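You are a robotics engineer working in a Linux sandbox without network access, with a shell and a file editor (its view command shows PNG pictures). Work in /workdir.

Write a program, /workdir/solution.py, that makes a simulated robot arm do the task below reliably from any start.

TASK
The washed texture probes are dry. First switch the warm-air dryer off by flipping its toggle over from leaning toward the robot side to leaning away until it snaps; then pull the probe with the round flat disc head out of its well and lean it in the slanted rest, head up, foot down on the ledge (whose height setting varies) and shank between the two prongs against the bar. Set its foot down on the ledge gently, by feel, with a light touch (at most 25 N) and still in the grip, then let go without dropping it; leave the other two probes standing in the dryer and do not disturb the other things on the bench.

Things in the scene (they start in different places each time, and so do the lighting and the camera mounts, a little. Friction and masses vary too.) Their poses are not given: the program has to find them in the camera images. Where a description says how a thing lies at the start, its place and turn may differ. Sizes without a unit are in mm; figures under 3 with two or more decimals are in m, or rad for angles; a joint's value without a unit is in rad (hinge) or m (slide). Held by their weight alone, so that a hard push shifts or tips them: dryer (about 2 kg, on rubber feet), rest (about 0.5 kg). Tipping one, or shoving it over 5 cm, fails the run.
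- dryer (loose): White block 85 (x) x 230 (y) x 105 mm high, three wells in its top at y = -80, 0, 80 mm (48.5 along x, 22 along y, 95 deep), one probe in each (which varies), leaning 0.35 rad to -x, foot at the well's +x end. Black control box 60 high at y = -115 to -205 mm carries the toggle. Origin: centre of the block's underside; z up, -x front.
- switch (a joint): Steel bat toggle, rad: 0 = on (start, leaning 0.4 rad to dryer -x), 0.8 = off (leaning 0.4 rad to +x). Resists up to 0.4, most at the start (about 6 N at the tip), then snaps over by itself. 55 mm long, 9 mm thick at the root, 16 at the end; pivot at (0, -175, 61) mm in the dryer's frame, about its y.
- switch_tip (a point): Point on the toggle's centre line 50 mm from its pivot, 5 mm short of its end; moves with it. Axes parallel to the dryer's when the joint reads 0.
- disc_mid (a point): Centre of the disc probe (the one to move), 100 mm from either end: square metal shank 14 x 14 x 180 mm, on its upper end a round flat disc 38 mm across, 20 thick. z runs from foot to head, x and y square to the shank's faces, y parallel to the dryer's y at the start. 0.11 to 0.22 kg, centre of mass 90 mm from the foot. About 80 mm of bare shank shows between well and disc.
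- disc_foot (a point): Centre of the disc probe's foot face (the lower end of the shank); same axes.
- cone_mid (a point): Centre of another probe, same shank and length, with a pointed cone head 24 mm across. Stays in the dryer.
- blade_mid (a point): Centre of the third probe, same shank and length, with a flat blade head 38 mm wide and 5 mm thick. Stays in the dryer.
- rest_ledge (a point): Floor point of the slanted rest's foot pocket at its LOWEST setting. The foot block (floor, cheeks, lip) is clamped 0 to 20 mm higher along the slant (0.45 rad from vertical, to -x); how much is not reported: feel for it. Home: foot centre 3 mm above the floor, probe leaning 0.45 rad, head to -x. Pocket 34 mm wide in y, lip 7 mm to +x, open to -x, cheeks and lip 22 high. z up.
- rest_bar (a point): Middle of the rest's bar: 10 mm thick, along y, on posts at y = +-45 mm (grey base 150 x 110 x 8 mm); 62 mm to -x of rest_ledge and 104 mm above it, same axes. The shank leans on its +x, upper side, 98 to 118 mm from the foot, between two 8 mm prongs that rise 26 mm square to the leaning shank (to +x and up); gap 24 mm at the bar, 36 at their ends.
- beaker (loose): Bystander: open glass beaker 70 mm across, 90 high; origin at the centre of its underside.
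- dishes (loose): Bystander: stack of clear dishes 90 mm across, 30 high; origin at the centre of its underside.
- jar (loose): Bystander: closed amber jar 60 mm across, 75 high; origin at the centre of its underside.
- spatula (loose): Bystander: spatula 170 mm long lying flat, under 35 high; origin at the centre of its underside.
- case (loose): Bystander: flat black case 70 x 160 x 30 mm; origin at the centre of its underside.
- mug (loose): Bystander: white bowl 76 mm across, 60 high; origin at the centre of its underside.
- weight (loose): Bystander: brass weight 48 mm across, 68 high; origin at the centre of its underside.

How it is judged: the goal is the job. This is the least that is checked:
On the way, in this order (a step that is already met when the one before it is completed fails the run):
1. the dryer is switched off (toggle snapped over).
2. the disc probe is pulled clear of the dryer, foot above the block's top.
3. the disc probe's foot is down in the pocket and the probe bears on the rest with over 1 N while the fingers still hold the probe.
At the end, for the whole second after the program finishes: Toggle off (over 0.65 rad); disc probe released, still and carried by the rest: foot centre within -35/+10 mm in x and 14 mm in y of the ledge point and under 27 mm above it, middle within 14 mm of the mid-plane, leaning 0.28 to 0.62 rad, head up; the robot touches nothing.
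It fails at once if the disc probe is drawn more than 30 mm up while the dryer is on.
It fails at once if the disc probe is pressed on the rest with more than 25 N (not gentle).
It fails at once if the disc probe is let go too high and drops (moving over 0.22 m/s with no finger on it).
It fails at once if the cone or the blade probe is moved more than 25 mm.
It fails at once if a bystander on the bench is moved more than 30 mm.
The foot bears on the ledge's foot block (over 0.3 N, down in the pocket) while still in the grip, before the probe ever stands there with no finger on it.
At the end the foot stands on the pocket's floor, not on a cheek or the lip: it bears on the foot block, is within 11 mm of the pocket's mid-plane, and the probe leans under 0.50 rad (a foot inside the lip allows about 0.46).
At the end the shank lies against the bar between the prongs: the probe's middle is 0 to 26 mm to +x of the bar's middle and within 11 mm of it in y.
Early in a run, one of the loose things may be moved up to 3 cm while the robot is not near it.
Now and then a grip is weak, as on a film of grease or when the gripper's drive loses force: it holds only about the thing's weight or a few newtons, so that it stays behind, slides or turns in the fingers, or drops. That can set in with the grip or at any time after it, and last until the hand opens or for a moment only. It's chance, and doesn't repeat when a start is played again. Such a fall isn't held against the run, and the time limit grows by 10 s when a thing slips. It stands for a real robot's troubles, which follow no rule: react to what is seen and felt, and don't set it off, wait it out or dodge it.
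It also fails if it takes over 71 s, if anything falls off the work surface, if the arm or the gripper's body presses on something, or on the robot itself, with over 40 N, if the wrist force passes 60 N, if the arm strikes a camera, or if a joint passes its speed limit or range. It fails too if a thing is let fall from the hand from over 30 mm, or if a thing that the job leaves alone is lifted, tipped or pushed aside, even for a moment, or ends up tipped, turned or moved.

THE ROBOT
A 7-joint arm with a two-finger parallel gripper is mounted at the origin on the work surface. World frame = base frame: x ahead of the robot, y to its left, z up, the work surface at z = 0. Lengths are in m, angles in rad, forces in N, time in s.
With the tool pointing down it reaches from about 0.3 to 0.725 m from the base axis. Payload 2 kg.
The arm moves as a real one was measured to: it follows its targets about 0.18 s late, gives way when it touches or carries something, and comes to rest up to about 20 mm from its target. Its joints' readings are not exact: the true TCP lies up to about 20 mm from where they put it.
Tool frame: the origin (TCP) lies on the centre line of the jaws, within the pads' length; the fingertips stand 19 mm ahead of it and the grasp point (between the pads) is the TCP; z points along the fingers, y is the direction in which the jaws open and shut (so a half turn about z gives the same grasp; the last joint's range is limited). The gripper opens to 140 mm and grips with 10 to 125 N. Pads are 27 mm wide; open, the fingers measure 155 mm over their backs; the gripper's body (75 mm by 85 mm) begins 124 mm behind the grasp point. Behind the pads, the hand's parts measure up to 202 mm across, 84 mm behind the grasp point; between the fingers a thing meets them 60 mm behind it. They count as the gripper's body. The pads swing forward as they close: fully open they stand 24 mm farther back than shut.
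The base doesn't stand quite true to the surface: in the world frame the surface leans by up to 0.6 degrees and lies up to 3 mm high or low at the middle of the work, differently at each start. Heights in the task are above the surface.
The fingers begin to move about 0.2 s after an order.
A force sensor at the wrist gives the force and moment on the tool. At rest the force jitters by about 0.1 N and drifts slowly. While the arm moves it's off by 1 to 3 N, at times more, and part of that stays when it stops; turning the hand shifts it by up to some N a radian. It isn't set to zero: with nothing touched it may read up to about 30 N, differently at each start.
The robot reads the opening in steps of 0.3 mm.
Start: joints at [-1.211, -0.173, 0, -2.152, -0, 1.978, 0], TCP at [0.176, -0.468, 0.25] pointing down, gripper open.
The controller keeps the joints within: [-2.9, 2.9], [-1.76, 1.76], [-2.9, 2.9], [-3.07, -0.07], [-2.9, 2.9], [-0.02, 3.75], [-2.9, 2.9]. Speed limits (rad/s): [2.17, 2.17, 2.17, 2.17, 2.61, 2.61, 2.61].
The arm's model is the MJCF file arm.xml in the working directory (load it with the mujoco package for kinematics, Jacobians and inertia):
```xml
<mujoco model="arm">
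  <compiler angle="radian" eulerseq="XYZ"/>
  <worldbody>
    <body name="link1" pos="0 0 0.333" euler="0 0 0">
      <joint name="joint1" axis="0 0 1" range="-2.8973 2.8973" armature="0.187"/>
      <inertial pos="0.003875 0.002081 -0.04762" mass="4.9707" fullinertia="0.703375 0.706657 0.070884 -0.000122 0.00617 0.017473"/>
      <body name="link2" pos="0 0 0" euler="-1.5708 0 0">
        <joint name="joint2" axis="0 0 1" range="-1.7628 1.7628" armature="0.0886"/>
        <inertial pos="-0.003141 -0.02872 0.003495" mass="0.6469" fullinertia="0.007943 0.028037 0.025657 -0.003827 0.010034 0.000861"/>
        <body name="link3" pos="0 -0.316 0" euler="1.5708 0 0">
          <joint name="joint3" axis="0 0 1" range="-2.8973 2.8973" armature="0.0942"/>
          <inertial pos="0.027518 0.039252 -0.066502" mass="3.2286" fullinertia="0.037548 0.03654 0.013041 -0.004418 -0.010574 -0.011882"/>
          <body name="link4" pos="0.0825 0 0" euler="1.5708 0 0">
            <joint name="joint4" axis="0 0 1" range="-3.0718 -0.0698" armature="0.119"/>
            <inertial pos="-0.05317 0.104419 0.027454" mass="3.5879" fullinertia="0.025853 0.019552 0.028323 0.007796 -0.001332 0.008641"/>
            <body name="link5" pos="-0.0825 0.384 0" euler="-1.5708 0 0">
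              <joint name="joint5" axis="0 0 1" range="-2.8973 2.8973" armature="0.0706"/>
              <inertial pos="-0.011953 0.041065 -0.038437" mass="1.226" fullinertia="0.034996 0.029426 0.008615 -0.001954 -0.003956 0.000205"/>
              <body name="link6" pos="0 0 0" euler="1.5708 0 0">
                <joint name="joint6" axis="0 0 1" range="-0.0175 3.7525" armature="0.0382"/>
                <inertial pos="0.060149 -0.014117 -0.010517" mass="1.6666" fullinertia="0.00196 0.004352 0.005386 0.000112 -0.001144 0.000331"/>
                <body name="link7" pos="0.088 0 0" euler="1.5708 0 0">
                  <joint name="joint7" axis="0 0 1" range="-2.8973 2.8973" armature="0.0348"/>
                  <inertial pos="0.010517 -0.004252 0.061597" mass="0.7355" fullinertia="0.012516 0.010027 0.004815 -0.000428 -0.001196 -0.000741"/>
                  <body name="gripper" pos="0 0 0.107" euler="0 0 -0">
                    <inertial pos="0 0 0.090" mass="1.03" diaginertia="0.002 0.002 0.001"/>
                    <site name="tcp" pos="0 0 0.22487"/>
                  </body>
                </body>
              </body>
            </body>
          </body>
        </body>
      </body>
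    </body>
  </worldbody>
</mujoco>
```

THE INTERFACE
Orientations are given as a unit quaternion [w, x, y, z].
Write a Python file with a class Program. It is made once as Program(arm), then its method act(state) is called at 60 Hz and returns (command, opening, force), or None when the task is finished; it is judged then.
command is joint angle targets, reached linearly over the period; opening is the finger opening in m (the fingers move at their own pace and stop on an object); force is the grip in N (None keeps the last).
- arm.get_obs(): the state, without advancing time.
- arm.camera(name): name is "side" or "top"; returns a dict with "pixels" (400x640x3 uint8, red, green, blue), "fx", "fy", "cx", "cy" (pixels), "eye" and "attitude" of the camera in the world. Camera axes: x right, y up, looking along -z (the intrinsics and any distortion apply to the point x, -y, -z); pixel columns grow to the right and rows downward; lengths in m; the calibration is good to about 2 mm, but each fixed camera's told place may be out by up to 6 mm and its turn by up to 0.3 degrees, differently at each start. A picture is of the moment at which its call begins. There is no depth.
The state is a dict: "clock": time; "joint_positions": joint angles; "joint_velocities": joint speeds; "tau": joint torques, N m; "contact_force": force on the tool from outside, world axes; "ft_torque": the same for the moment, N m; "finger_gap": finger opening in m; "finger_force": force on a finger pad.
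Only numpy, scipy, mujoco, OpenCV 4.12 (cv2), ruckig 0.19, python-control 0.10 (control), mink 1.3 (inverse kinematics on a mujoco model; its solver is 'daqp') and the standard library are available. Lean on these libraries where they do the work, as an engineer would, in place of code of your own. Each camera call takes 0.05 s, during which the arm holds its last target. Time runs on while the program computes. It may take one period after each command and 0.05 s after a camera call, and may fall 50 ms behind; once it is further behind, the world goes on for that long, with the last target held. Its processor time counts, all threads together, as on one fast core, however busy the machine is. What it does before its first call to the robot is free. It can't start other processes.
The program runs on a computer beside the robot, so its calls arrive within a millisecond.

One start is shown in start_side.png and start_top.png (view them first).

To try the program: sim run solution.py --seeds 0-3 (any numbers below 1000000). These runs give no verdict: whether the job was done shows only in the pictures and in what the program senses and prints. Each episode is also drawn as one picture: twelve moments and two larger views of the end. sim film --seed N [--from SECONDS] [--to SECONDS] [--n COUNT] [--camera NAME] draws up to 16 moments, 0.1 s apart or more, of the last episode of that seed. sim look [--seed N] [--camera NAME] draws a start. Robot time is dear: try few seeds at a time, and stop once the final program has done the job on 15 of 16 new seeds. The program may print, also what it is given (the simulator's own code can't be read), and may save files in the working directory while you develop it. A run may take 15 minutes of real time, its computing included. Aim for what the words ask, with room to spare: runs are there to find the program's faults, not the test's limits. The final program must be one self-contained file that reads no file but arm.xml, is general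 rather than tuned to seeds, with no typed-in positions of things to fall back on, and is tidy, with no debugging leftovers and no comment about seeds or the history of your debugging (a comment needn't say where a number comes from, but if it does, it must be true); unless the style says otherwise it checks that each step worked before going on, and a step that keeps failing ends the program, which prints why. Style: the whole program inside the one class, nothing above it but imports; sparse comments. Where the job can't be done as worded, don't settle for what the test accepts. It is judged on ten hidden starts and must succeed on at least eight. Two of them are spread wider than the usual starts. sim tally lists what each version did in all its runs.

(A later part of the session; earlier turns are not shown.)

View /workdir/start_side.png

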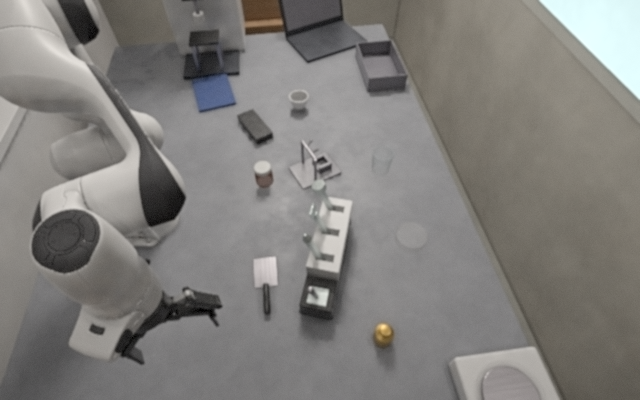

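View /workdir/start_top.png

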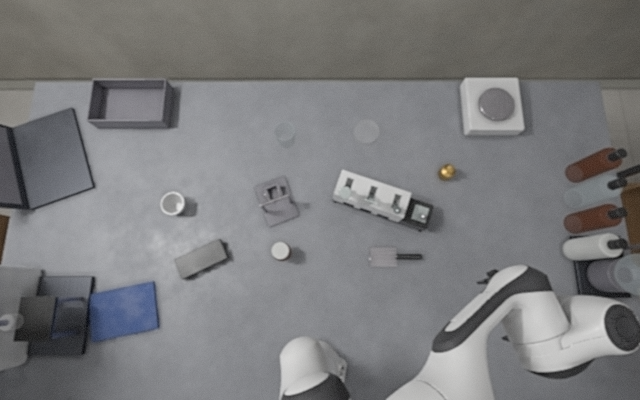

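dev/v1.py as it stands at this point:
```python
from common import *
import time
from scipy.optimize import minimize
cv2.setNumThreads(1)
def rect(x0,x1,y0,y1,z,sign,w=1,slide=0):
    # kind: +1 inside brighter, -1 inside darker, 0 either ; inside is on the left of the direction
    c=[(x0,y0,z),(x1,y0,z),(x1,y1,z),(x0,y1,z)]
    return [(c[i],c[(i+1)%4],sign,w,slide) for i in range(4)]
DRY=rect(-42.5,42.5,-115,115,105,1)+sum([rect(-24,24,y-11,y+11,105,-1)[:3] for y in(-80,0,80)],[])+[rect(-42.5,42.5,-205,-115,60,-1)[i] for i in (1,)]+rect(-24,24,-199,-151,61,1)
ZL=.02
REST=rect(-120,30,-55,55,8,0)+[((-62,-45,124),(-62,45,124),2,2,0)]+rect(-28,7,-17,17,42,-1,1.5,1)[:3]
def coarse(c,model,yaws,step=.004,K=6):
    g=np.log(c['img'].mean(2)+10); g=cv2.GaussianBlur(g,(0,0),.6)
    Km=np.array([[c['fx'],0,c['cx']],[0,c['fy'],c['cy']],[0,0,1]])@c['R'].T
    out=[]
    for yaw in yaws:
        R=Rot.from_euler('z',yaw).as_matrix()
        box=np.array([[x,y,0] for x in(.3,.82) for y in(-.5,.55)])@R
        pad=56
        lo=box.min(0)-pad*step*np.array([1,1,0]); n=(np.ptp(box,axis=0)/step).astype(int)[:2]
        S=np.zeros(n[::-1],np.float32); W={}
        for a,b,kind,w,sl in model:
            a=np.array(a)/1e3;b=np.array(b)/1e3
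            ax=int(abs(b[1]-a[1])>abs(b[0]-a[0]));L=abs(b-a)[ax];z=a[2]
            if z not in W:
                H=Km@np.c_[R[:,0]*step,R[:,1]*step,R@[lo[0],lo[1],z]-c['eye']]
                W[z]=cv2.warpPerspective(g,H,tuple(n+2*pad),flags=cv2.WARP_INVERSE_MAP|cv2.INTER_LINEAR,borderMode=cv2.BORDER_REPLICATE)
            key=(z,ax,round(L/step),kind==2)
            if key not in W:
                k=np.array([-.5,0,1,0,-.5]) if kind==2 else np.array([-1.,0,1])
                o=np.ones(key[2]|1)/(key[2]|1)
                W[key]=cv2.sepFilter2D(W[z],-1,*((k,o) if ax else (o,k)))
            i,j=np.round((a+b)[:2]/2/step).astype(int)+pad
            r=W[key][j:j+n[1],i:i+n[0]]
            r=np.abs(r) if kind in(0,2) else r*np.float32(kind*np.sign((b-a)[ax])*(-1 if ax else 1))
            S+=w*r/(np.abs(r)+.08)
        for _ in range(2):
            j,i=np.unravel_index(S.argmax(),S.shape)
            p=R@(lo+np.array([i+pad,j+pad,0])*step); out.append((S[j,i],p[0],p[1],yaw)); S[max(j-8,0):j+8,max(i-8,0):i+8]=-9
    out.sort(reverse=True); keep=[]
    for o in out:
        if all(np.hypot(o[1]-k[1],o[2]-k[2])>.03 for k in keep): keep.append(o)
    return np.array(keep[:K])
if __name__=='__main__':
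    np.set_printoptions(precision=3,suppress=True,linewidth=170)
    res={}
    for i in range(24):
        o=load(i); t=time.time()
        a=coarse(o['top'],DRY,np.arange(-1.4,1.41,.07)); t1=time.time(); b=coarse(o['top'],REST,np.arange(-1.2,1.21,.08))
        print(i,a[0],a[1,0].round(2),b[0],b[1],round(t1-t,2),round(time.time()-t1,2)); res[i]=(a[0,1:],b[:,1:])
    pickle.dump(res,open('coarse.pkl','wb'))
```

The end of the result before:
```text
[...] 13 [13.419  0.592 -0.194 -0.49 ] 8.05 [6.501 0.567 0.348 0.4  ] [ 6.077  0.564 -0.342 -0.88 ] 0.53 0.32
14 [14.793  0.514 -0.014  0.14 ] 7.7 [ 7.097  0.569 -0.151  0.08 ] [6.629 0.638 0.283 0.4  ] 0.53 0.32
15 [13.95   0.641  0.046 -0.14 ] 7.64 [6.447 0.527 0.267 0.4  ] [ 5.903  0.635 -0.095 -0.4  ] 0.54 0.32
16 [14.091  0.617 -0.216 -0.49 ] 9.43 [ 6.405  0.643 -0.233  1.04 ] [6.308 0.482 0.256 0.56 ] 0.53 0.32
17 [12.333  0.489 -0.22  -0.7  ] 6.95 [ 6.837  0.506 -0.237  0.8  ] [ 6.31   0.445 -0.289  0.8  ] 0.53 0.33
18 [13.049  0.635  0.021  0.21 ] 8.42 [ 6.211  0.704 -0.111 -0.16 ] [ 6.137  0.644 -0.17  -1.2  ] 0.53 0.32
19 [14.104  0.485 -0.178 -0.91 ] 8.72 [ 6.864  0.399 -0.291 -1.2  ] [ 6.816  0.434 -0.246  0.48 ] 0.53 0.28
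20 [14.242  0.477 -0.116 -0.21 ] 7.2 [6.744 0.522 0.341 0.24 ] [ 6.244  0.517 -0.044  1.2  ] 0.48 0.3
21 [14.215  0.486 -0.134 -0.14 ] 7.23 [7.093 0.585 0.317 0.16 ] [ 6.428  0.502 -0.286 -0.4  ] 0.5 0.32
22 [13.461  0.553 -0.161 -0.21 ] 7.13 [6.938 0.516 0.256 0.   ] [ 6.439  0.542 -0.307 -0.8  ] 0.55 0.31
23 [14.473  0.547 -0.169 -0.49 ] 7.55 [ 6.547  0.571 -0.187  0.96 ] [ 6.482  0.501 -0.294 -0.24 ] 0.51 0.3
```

```bash
cd /workdir/dev; cat > v2.py <<'E'
from v1 import *
from scipy.ndimage import map_coordinates
def samples(model,piece=.03):
    P=[];T=[];meta=[]
    for a,b,kind,w,sl in model:
        a=np.array(a)/1e3;b=np.array(b)/1e3;L=np.linalg.norm(b-a);n=max(1,round(L/piece))
        u=(np.arange(n*6)+.5)/(n*6)*(1-.006/L)+.003/L
        P.append((a+np.outer(u,b-a)).reshape(n,6,3));T+= [(b-a)/L]*n; meta+=[(kind,w,sl)]*n
    return np.concatenate(P),np.array(T),np.array(meta)
def score(c,S,x):
    P,T,meta=S;R=Rot.from_euler('z',x[2]).as_matrix()
    P=P+meta[:,2,None,None]*(x[3] if len(x)>3 else 0)*np.array([-.435,0,.9])
    uv=proj(c,P@R.T+[x[0],x[1],0]); t=uv[:,-1]-uv[:,0]; t/=np.linalg.norm(t,axis=1)[:,None]+1e-9
    n=np.c_[t[:,1],-t[:,0]]
    q=(uv[:,None]+n[:,None,None]*np.array([-1.6,-.8,0,.8,1.6])[:,None,None]).reshape(-1,6,2).astype(np.float32)
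    v=cv2.remap(c['log'],q,None,cv2.INTER_CUBIC,borderMode=cv2.BORDER_REPLICATE).reshape(len(P),5,6,3).mean(2)
    g=v[:,3]-v[:,1]; r=v[:,2]-(v[:,0]+v[:,4])/2
    k=meta[:,0]
    e=np.where(k==2,np.linalg.norm(r,axis=1),np.where(k==0,np.linalg.norm(g,axis=1),k*g.sum(1)/1.73))/1.73
    return (meta[:,1]*e/(abs(e)+.1)).sum()/meta[:,1].sum()
def fine(c,S,x):
    sc=np.array([.003,.003,.03,.006])[:len(x)]
    r=minimize(lambda u:-score(c,S,x+u*sc),np.zeros(len(x)),method='Nelder-Mead',options=dict(initial_simplex=np.vstack([np.zeros(len(x)),np.eye(len(x))]),xatol=.05,fatol=1e-3))
    return x+r.x*sc,-r.fun
def prep(o):
    for c in o.values(): c['log']=cv2.GaussianBlur(np.log(c['img']+10),(0,0),.6)
    return o
def rectify(c,x,z,xr,yr,s=.0005):
    X,Y=np.meshgrid(np.arange(*xr,s),np.arange(*yr,s)[::-1]);R=Rot.from_euler('z',x[2]).as_matrix()
    uv=proj(c,np.stack([X,Y,X*0+z],-1)@R.T+[x[0],x[1],0]).astype(np.float32)
    return cv2.remap(c['img'].mean(2),uv,None,cv2.INTER_CUBIC)
if __name__=='__main__':
    import matplotlib; matplotlib.use('Agg'); import matplotlib.pyplot as plt
    np.set_printoptions(precision=4,suppress=True,linewidth=170)
    co=pickle.load(open('coarse.pkl','rb'));A={};res={}
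    SD=samples(DRY[:4]);SR=samples(REST[:4])
    for i in range(24):
        o=prep(load(i));x=co[i][0]
        xt,s=fine(o['top'],SD,x);xs,s2=fine(o['side'],SD,xt);print(i,xt,s,xs-xt,s2)
        for n,xx in(('top',xt),('side',xs)):
            for z in(.105,.06): A.setdefault((n,z),[]).append(rectify(o[n],xx,z,(-.08,.08),(-.23,.14)))
        r=[b for b in coarse(o['top'],REST,np.arange(-.2,.7,.08),K=30) if b[2]>.08 and b[1]>.45 and b[2]<.42 and np.hypot(*(b[1:3]-x[:2]))>.19]
        if r:
            xr,s=fine(o['top'],SR,r[0][1:]);print('    ',xr,s);res[i]=(xt,xr)
            for z in(.008,.045,.124): A.setdefault(('r',z),[]).append(rectify(o['top'],xr,z,(-.14,.06),(-.08,.08)))
    pickle.dump(res,open('fine.pkl','wb'))
    fig,ax=plt.subplots(1,4,figsize=(20,12))
    for a,k in zip(ax,[k for k in A if k[0]!='r']): a.imshow(np.mean(A[k],0),cmap='gray',extent=(-80,80,-230,140));a.set_title(str(k));a.set_xticks(range(-80,81,20));a.set_yticks(range(-220,141,10));a.grid(alpha=.3)
    plt.tight_layout();plt.savefig('a.png',dpi=90)
    fig,ax=plt.subplots(2,2,figsize=(18,14))
    for a,k in zip(ax.flat,[k for k in A if k[0]=='r']): a.imshow(np.mean(A[k],0),cmap='gray',extent=(-140,60,-80,80));a.set_title(str(k));a.set_xticks(range(-140,61,10));a.set_yticks(range(-80,81,10));a.grid(alpha=.3)
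    plt.tight_layout();plt.savefig('b.png',dpi=90)
E
python v2.py
```

View /workdir/dev/a.png

View /workdir/dev/b.png

```text
0 [ 0.6618 -0.2149 -0.7613] 0.5709678736981338 [-0.0068 -0.0004  0.0067] 0.6280993421263067
     [ 0.5982  0.1628 -0.0719] 0.47568590805099986
1 [0.6366 0.0325 0.3087] 0.6697315330082302 [ 0.0048 -0.0152  0.0055] 0.6197715339991574
     [0.6217 0.3483 0.0415] 0.3213393174996529
2 [ 0.6214 -0.1641 -0.5487] 0.6736070196482932 [-0.0007  0.0029  0.0112] 0.5957458955185401
     [0.6352 0.2466 0.0874] 0.3806179189209583
3 [ 0.4543 -0.2233 -0.0225] 0.6442512569761497 [ 0.0019 -0.0014  0.0017] 0.5658059193688875
     [ 0.552   0.3575 -0.028 ] 0.3744543896784831
4 [ 0.6959 -0.0179 -0.2158] 0.6277639308503121 [ 0.0009  0.0023 -0.0018] 0.534813572009271
     [0.5986 0.3107 0.3379] 0.4123080480288449
5 [ 0.6216 -0.0389 -0.147 ] 0.6661531951835564 [-0.0012  0.003   0.0125] 0.5642768940417253
     [0.5506 0.273  0.1453] 0.20737068118114313
6 [ 0.4709 -0.1905 -0.3401] 0.49727447170960287 [ 0.0059  0.0068 -0.0013] 0.5693645643413232
     [0.5544 0.3107 0.2763] 0.41048627458981807
7 [ 0.6775 -0.0505 -0.0792] 0.6780148676281702 [-0.0019  0.0053  0.0039] 0.5631941218391631
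     [0.6053 0.2482 0.0399] 0.43472131708487427
8 [ 0.5521 -0.1564 -0.2709] 0.6715829844783721 [-0.0018 -0.004   0.0048] 0.5630547282676226
     [0.5078 0.2548 0.4224] 0.2963828883098779
9 [ 0.5144 -0.0702  0.185 ] 0.621067811331998 [-0.0118  0.0022  0.0067] 0.5021170062159801
     [0.6604 0.2226 0.0324] 0.24354555702188924
10 [ 0.6222 -0.1636 -0.4627] 0.6192751059516709 [0.0005 0.0089 0.0054] 0.6063431942213371
     [0.6558 0.2102 0.3683] 0.3851067339893185
11 [ 0.4435 -0.229  -0.3261] 0.6056695509430653 [0.0088 0.0001 0.0066] 0.5745825482603485
     [0.6292 0.1765 0.0426] 0.5304999549058038
12 [ 0.6041  0.0426 -0.3905] 0.6897861137188517 [-0.0047  0.0039  0.0127] 0.6047090617207181
     [0.6058 0.3469 0.3105] 0.4671623235620603
13 [ 0.5907 -0.198  -0.4665] 0.6420158656749254 [-0.0079 -0.002   0.0055] 0.611531095963824
     [0.5666 0.3485 0.4257] 0.32875843664642196
14 [ 0.5145 -0.017   0.1446] 0.6860785156796912 [ 0.0006 -0.0085 -0.0014] 0.6147738189827734
     [0.6374 0.2866 0.4491] 0.3903219229733625
15 [ 0.6422  0.0435 -0.1546] 0.7129480578018691 [-0.0024 -0.0045 -0.0231] 0.6207930221983251
     [0.5326 0.2682 0.4355] 0.3361095868999345
16 [ 0.6185 -0.2198 -0.5075] 0.6873743158857732 [0.0054 0.0044 0.0055] 0.6259486973930689
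     [0.4879 0.2578 0.5134] 0.3049208652765148
17 [ 0.4863 -0.2209 -0.6679] 0.6058717346587488 [ 0.0053 -0.0075  0.0055] 0.630680359625342
     [0.5577 0.096  0.0079] 0.41124738838878705
18 [0.6336 0.0173 0.2399] 0.7039277293633824 [-0.0007  0.0097  0.0133] 0.5819658764288727
19 [ 0.4841 -0.181  -0.9293] 0.6997646832499952 [-0.0006 -0.0075  0.0038] 0.6030533609890093
     [ 0.4928  0.2904 -0.0787] 0.3446721261784514
20 [ 0.4762 -0.118  -0.1849] 0.5640378643145082 [ 0.0022 -0.0001 -0.0213] 0.6096268179394491
     [0.5263 0.3432 0.2009] 0.44270268370551663
21 [ 0.4841 -0.1364 -0.12  ] 0.6398479903207822 [-0.0083 -0.0053 -0.0054] 0.5864671474300732
     [0.5815 0.3223 0.2045] 0.39127658319252273
22 [ 0.5535 -0.1626 -0.2343] 0.7050543206706013 [-0.0005  0.0039  0.0065] 0.6119430954098665
     [0.52   0.2482 0.0364] 0.37610952837329953
23 [ 0.5473 -0.1706 -0.4963] 0.6873035568252287 [-0.0056  0.0039 -0.0097] 0.536247554370155
     [0.5389 0.3213 0.    ] 0.2909396977573789
```

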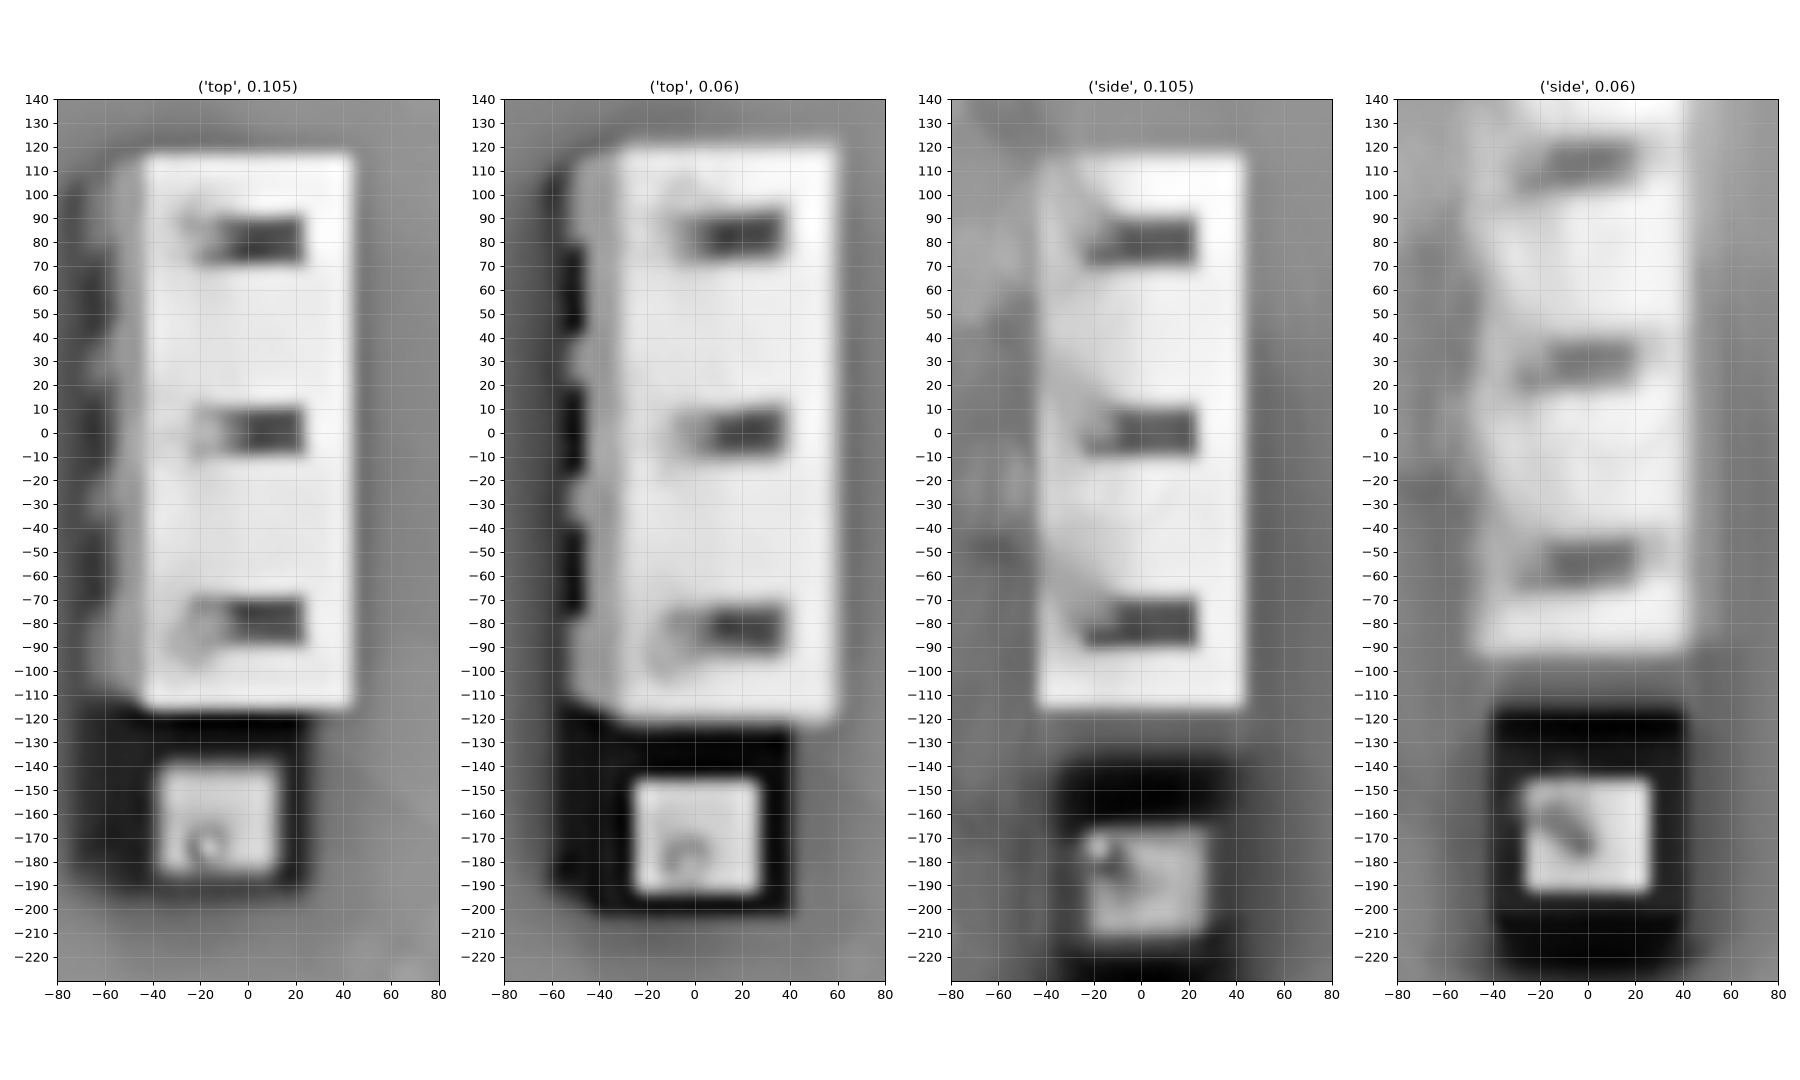

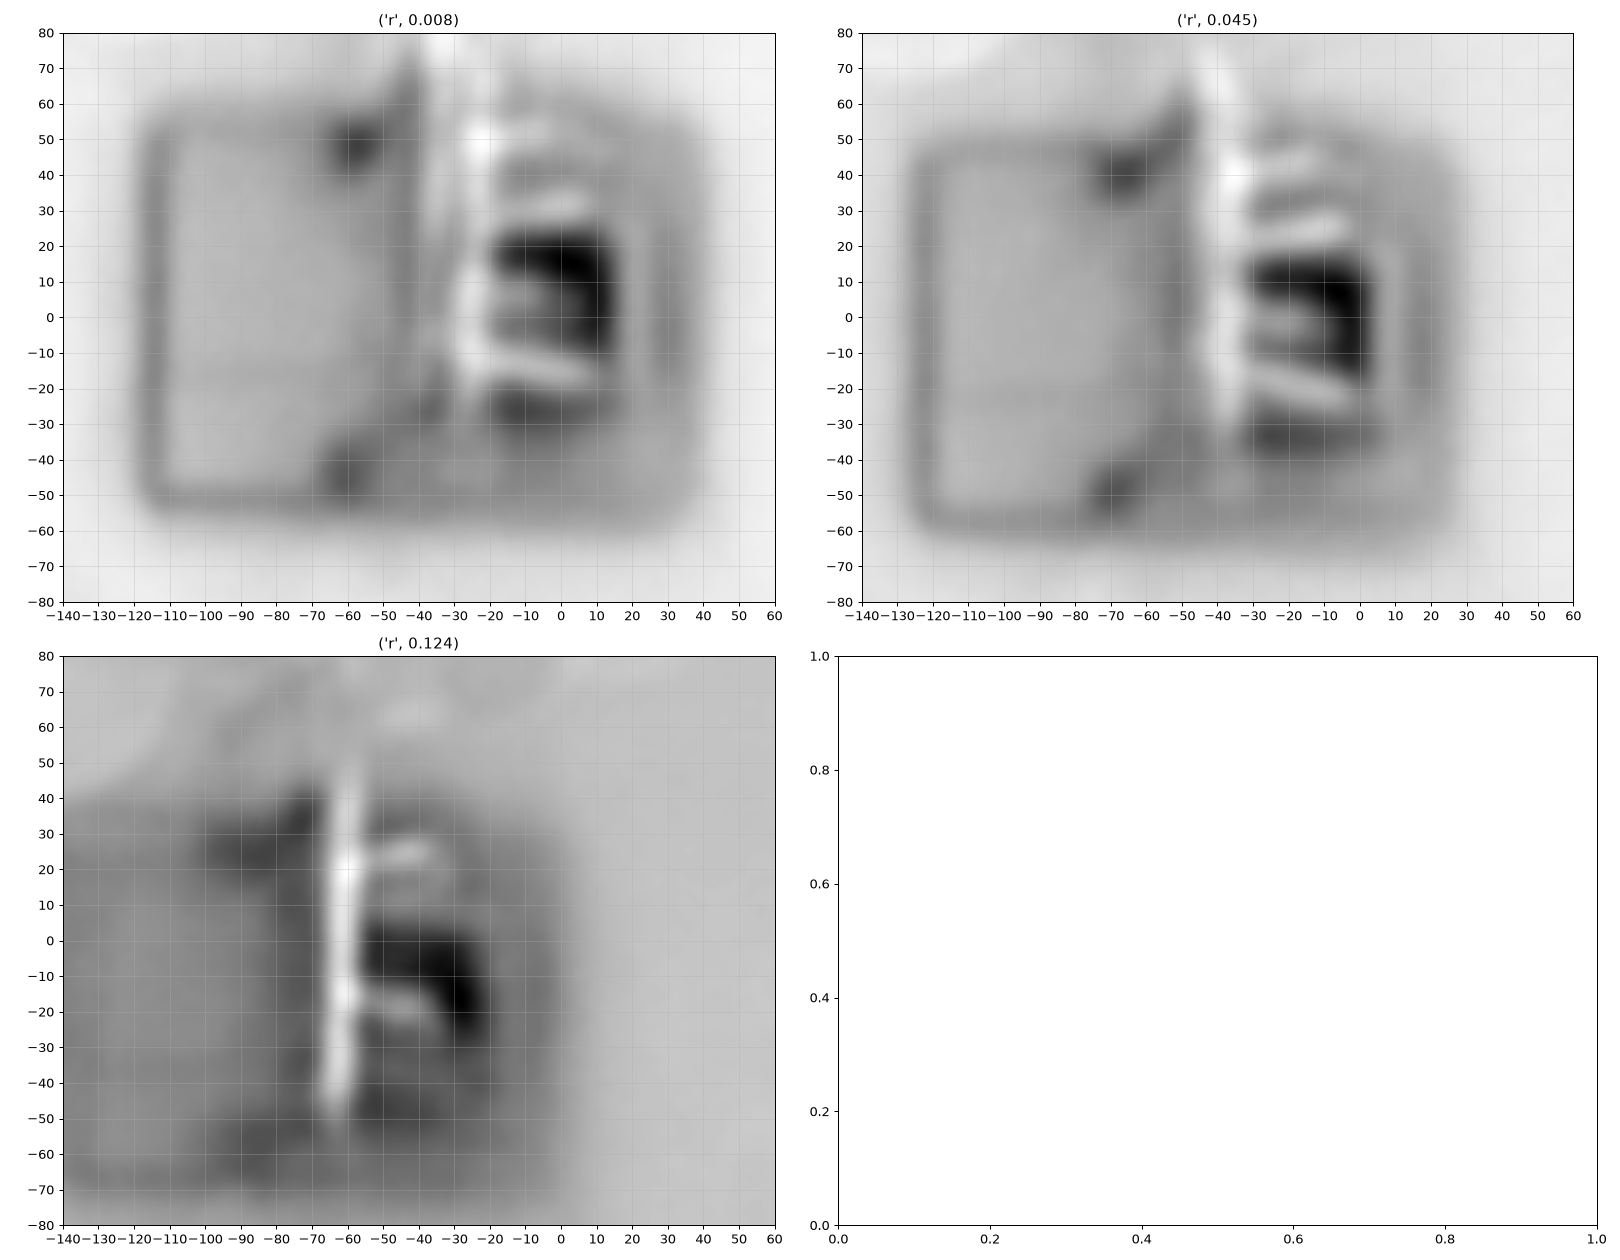

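```bash
cd /workdir/dev; cat > v3.py <<'E'
from v1 import *
np.set_printoptions(precision=4,suppress=True,linewidth=170)
def prism(outline,ext):
    a=np.array(outline,float); b=a+ext; n=len(a)
    return [np.array([a[i],a[(i+1)%n],b[(i+1)%n],b[i]]) for i in range(n)]+[a[::-1],b]
def box(x0,x1,y0,y1,z0,z1): return prism([(x0,y0,z0),(x1,y0,z0),(x1,y1,z0),(x0,y1,z0)],(0,0,z1-z0))
def rod(a,b,r,n=6):
    a=np.array(a,float);d=b-a;u=np.cross(d,(.3,.1,1) if abs(d[2])<.99*np.linalg.norm(d) else (1,0,0));u/=np.linalg.norm(u);v=np.cross(d,u)/np.linalg.norm(d)
    t=np.arange(n)[:,None]*2*np.pi/n
    return prism(a+r*(np.cos(t)*u+np.sin(t)*v),d)
G0=dict(bx=-40,zl=20,x0=-33,w=8,zb=8,bl=50,pr=28,bz=0,bdx=0)
def rest(g,h):
    dx,dz=-.435*h,.9*h; z=g['zl']+dz; x0=g['x0']+dx; x1=7+dx; w=g['w']; zb=g['zl']+104+g['bz'];xb=-62+g['bdx']
    B=[box(g['bx']-75,g['bx']+75,-55,55,0,8),box(x0,x1+w,-17-w,17+w,g['zb']+dz*g.get('fl',0),z),
       prism([(x0,-17-w,z),(x1+w,-17-w,z),(x1+w,17+w,z),(x0,17+w,z),(x0,17,z),(x1,17,z),(x1,-17,z),(x0,-17,z)],(0,0,22))]
    B+=[rod((xb,y,8),(xb,y,zb),5) for y in(45,-45)]+[rod((xb,-g['bl'],zb),(xb,g['bl'],zb),5)]
    B+=[rod((xb,s*16,zb),(xb+.9*g['pr'],s*22,zb+.435*g['pr']),4) for s in(1,-1)]
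    return B
class Fit:
    S=4
    def __init__(s,c,bodies,pose,sig=.9,pad=7):
        s.c=c;s.sig=sig; R=Rot.from_euler('z',pose[2]).as_matrix(); eye=(c['eye']-[pose[0],pose[1],0])@R*1e3
        s.faces=[];k=0
        for B in bodies:
            vis=[]
            for j,f in enumerate(B):
                n=np.cross(f,np.roll(f,-1,0)).sum(0); e=eye-f.mean(0)
                if n@e>0: vis.append((j>=len(B)-2,-e@e,k,k+len(f)))
                k+=len(f)
            s.faces+=[v[2:] for v in sorted(vis)]
        uv=proj(c,s.world(bodies,pose)); s.lo=np.maximum(np.floor(uv.min(0)).astype(int)-pad,0); s.hi=np.minimum(np.ceil(uv.max(0)).astype(int)+pad,(640,400))
        s.w,s.h=s.hi-s.lo; s.obs=s.hp(c['img'][s.lo[1]:s.hi[1],s.lo[0]:s.hi[0]].mean(2))
        s.idx=(np.arange(s.h*s.S)[:,None]//s.S*s.w+np.arange(s.w*s.S)//s.S).ravel()*(len(s.faces)+1)
    def world(s,bodies,p): return np.concatenate([f for B in bodies for f in B])@Rot.from_euler('z',p[2]).as_matrix().T/1e3+[p[0],p[1],0]
    def hp(s,a): return a-cv2.GaussianBlur(a,(0,0),2.5)
    def labels(s,V):
        q=np.round(((proj(s.c,V)-s.lo+.5)*s.S-.5)*16).astype(np.int32); L=np.zeros((s.h*s.S,s.w*s.S),np.uint8)
        for i,(a,b) in enumerate(s.faces): cv2.fillPoly(L,[q[a:b]],i+1,cv2.LINE_8,4)
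        return L
    def design(s,L):
        n=len(s.faces)+1; A=np.bincount(s.idx+L.ravel(),minlength=s.w*s.h*n).astype(np.float32).reshape(s.h,s.w,n)/s.S**2
        return s.hp(cv2.GaussianBlur(A,(0,0),s.sig)).reshape(-1,n),cv2.dilate((A[...,0]<1).astype(np.uint8),np.ones((5,5))).ravel()
    def draw(s,L,col): return s.hp(cv2.GaussianBlur(cv2.resize(col[L],(s.w,s.h),interpolation=cv2.INTER_AREA),(0,0),s.sig)).ravel()
    def solve(s,fn,x,steps,it=8):
        x=np.array(x,float);y=s.obs.ravel();w=None
        for k in range(it):
            A,m=s.design(s.labels(fn(x))); w=m*1. if w is None else w
            for _ in range(2):
                col=np.linalg.solve((A.T*w)@A+.02*np.eye(A.shape[1]),(A.T*w)@y).astype(np.float32); r=y-A@col
                sc=max(1.5,2*np.median(abs(r[m>0]))); w=m/(1+(r/sc)**2/2)
            if k==it-1:break
            J=np.stack([(s.draw(s.labels(fn(x+d)),col)-s.draw(s.labels(fn(x-d)),col))/2 for d in np.diag(steps)],1)
            B=np.c_[J,A];H=(B.T*w)@B+np.diag(np.r_[np.ones(len(x))*20,np.ones(A.shape[1])*.02])
            dx=np.linalg.solve(H,(B.T*w)@r-np.r_[np.zeros(len(x)),.02*col])[:len(x)]; x+=np.clip(dx*1.5,-2,2)*steps
        s.r=r;s.m=m;s.model=A@col
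        s.cost=(m*np.log1p((r/3)**2)).sum(); s.q=1-s.cost/(m*np.log1p((y/3)**2)).sum()
        return x
if __name__=='__main__':
    res=pickle.load(open('fine.pkl','rb')); ims=[];out={}
    for i in res:
        o=load(i); x=np.r_[res[i][1],10];row=[]
        for n in o:
            t=time.time();F=Fit(o[n],rest(G0,10),x)
            V0=np.concatenate([f for B in rest(G0,0) for f in B]);V1=np.concatenate([f for B in rest(G0,1) for f in B])-V0
            fn=lambda x:(V0+V1*x[3])@Rot.from_euler('z',x[2]).as_matrix().T/1e3+[x[0],x[1],0]
            x=F.solve(fn,x,np.array([.0015,.0015,.025,3]),12);print(i,n,x,round(F.q,2),round(time.time()-t,2));out[i,n]=x
            row+=[cv2.resize(np.clip(128+a.reshape(F.h,F.w)*5,0,255),(200,200),interpolation=cv2.INTER_CUBIC) for a in(F.obs,F.model)]
        ims.append(np.hstack(row))
    pickle.dump(out,open('rest.pkl','wb'))
    cv2.imwrite('a.png',np.vstack([np.hstack(ims[2*k:2*k+2]) for k in range(8)]).clip(0,255).astype(np.uint8))
E
OMP_NUM_THREADS=1 python v3.py
```

View /workdir/dev/a.png

```text
0 top [ 0.597   0.1652 -0.0694  4.3212] 0.44 0.09
0 side [ 0.5877  0.1658 -0.0877  8.0358] 0.45 0.06
1 top [ 0.6246  0.3445  0.0807 28.1316] 0.14 0.06
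1 side [ 0.6232  0.3454  0.1149 36.0975] 0.1 0.06
2 top [ 0.6358  0.2528  0.0954 16.2228] 0.46 0.06
2 side [0.6347 0.259  0.1147 8.7444] 0.47 0.06
3 top [ 0.5507  0.3556 -0.093   2.2668] 0.33 0.09
3 side [ 0.5526  0.3528 -0.0953 -5.3976] 0.34 0.08
4 top [0.6002 0.3102 0.3128 7.4612] 0.47 0.08
4 side [ 0.6004  0.3148  0.3153 -4.3085] 0.56 0.06
5 top [0.5519 0.2731 0.1689 9.9398] 0.17 0.06
5 side [0.5507 0.2748 0.171  3.7598] 0.15 0.06
6 top [ 0.5566  0.3127  0.2712 14.0931] 0.48 0.1
6 side [ 0.5642  0.3228  0.278  12.1074] 0.48 0.1
7 top [ 0.6062  0.2433 -0.0154 17.1841] 0.42 0.06
7 side [ 0.6038  0.2525 -0.0114  7.3934] 0.53 0.07
8 top [ 0.5134  0.2507  0.4309 23.821 ] 0.39 0.07
8 side [ 0.5094  0.2471  0.4482 11.6948] 0.45 0.09
9 top [ 0.6607  0.2261  0.0438 13.9865] 0.14 0.07
9 side [ 0.6603  0.2254  0.0385 14.6981] 0.18 0.06
10 top [ 0.6594  0.2098  0.4015 49.595 ] 0.46 0.06
10 side [ 0.6563  0.2217  0.4047 15.2063] 0.48 0.07
11 top [ 0.6254  0.1756  0.0407 -1.4719] 0.5 0.06
11 side [ 0.6329  0.1769  0.017  -2.211 ] 0.62 0.07
12 top [ 0.6016  0.3481  0.2989 16.5793] 0.42 0.07
12 side [0.5929 0.3474 0.2906 4.5571] 0.37 0.07
13 top [ 0.5695  0.3455  0.3518 22.5862] 0.45 0.1
13 side [ 0.5606  0.3473  0.364  24.6183] 0.42 0.1
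14 top [ 0.6421  0.2809  0.4298 23.4302] 0.41 0.1
14 side [ 0.6397  0.281   0.4518 30.7519] 0.3 0.1
15 top [ 0.5366  0.2652  0.4435 18.8221] 0.46 0.09
15 side [ 0.5342  0.2584  0.4462 11.3516] 0.5 0.1
16 top [ 0.4969  0.2519  0.4493 29.6327] 0.43 0.1
16 side [ 0.4991  0.2529  0.4669 12.7664] 0.55 0.1
17 top [0.5549 0.0961 0.0086 8.8555] 0.42 0.08
17 side [ 0.5589  0.0925  0.0066 18.6312] 0.34 0.1
19 top [ 0.4912  0.2916 -0.0671 25.5325] 0.48 0.09
19 side [ 0.4902  0.2912 -0.0433 16.7215] 0.41 0.08
20 top [ 0.5241  0.3427  0.1838 -0.9657] 0.46 0.1
20 side [ 0.5241  0.3401  0.1939 -8.8329] 0.51 0.09
21 top [0.582  0.3165 0.1498 0.4923] 0.42 0.1
21 side [0.5736 0.3065 0.1552 5.9537] 0.55 0.09
22 top [ 0.5197  0.2478 -0.0019 29.0619] 0.37 0.09
22 side [ 0.52    0.2577  0.0171 20.1107] 0.37 0.09
23 top [ 0.5376  0.3153 -0.0932  2.5821] 0.39 0.08
23 side [ 0.5273  0.3173 -0.0979 -1.5361] 0.41 0.08
```

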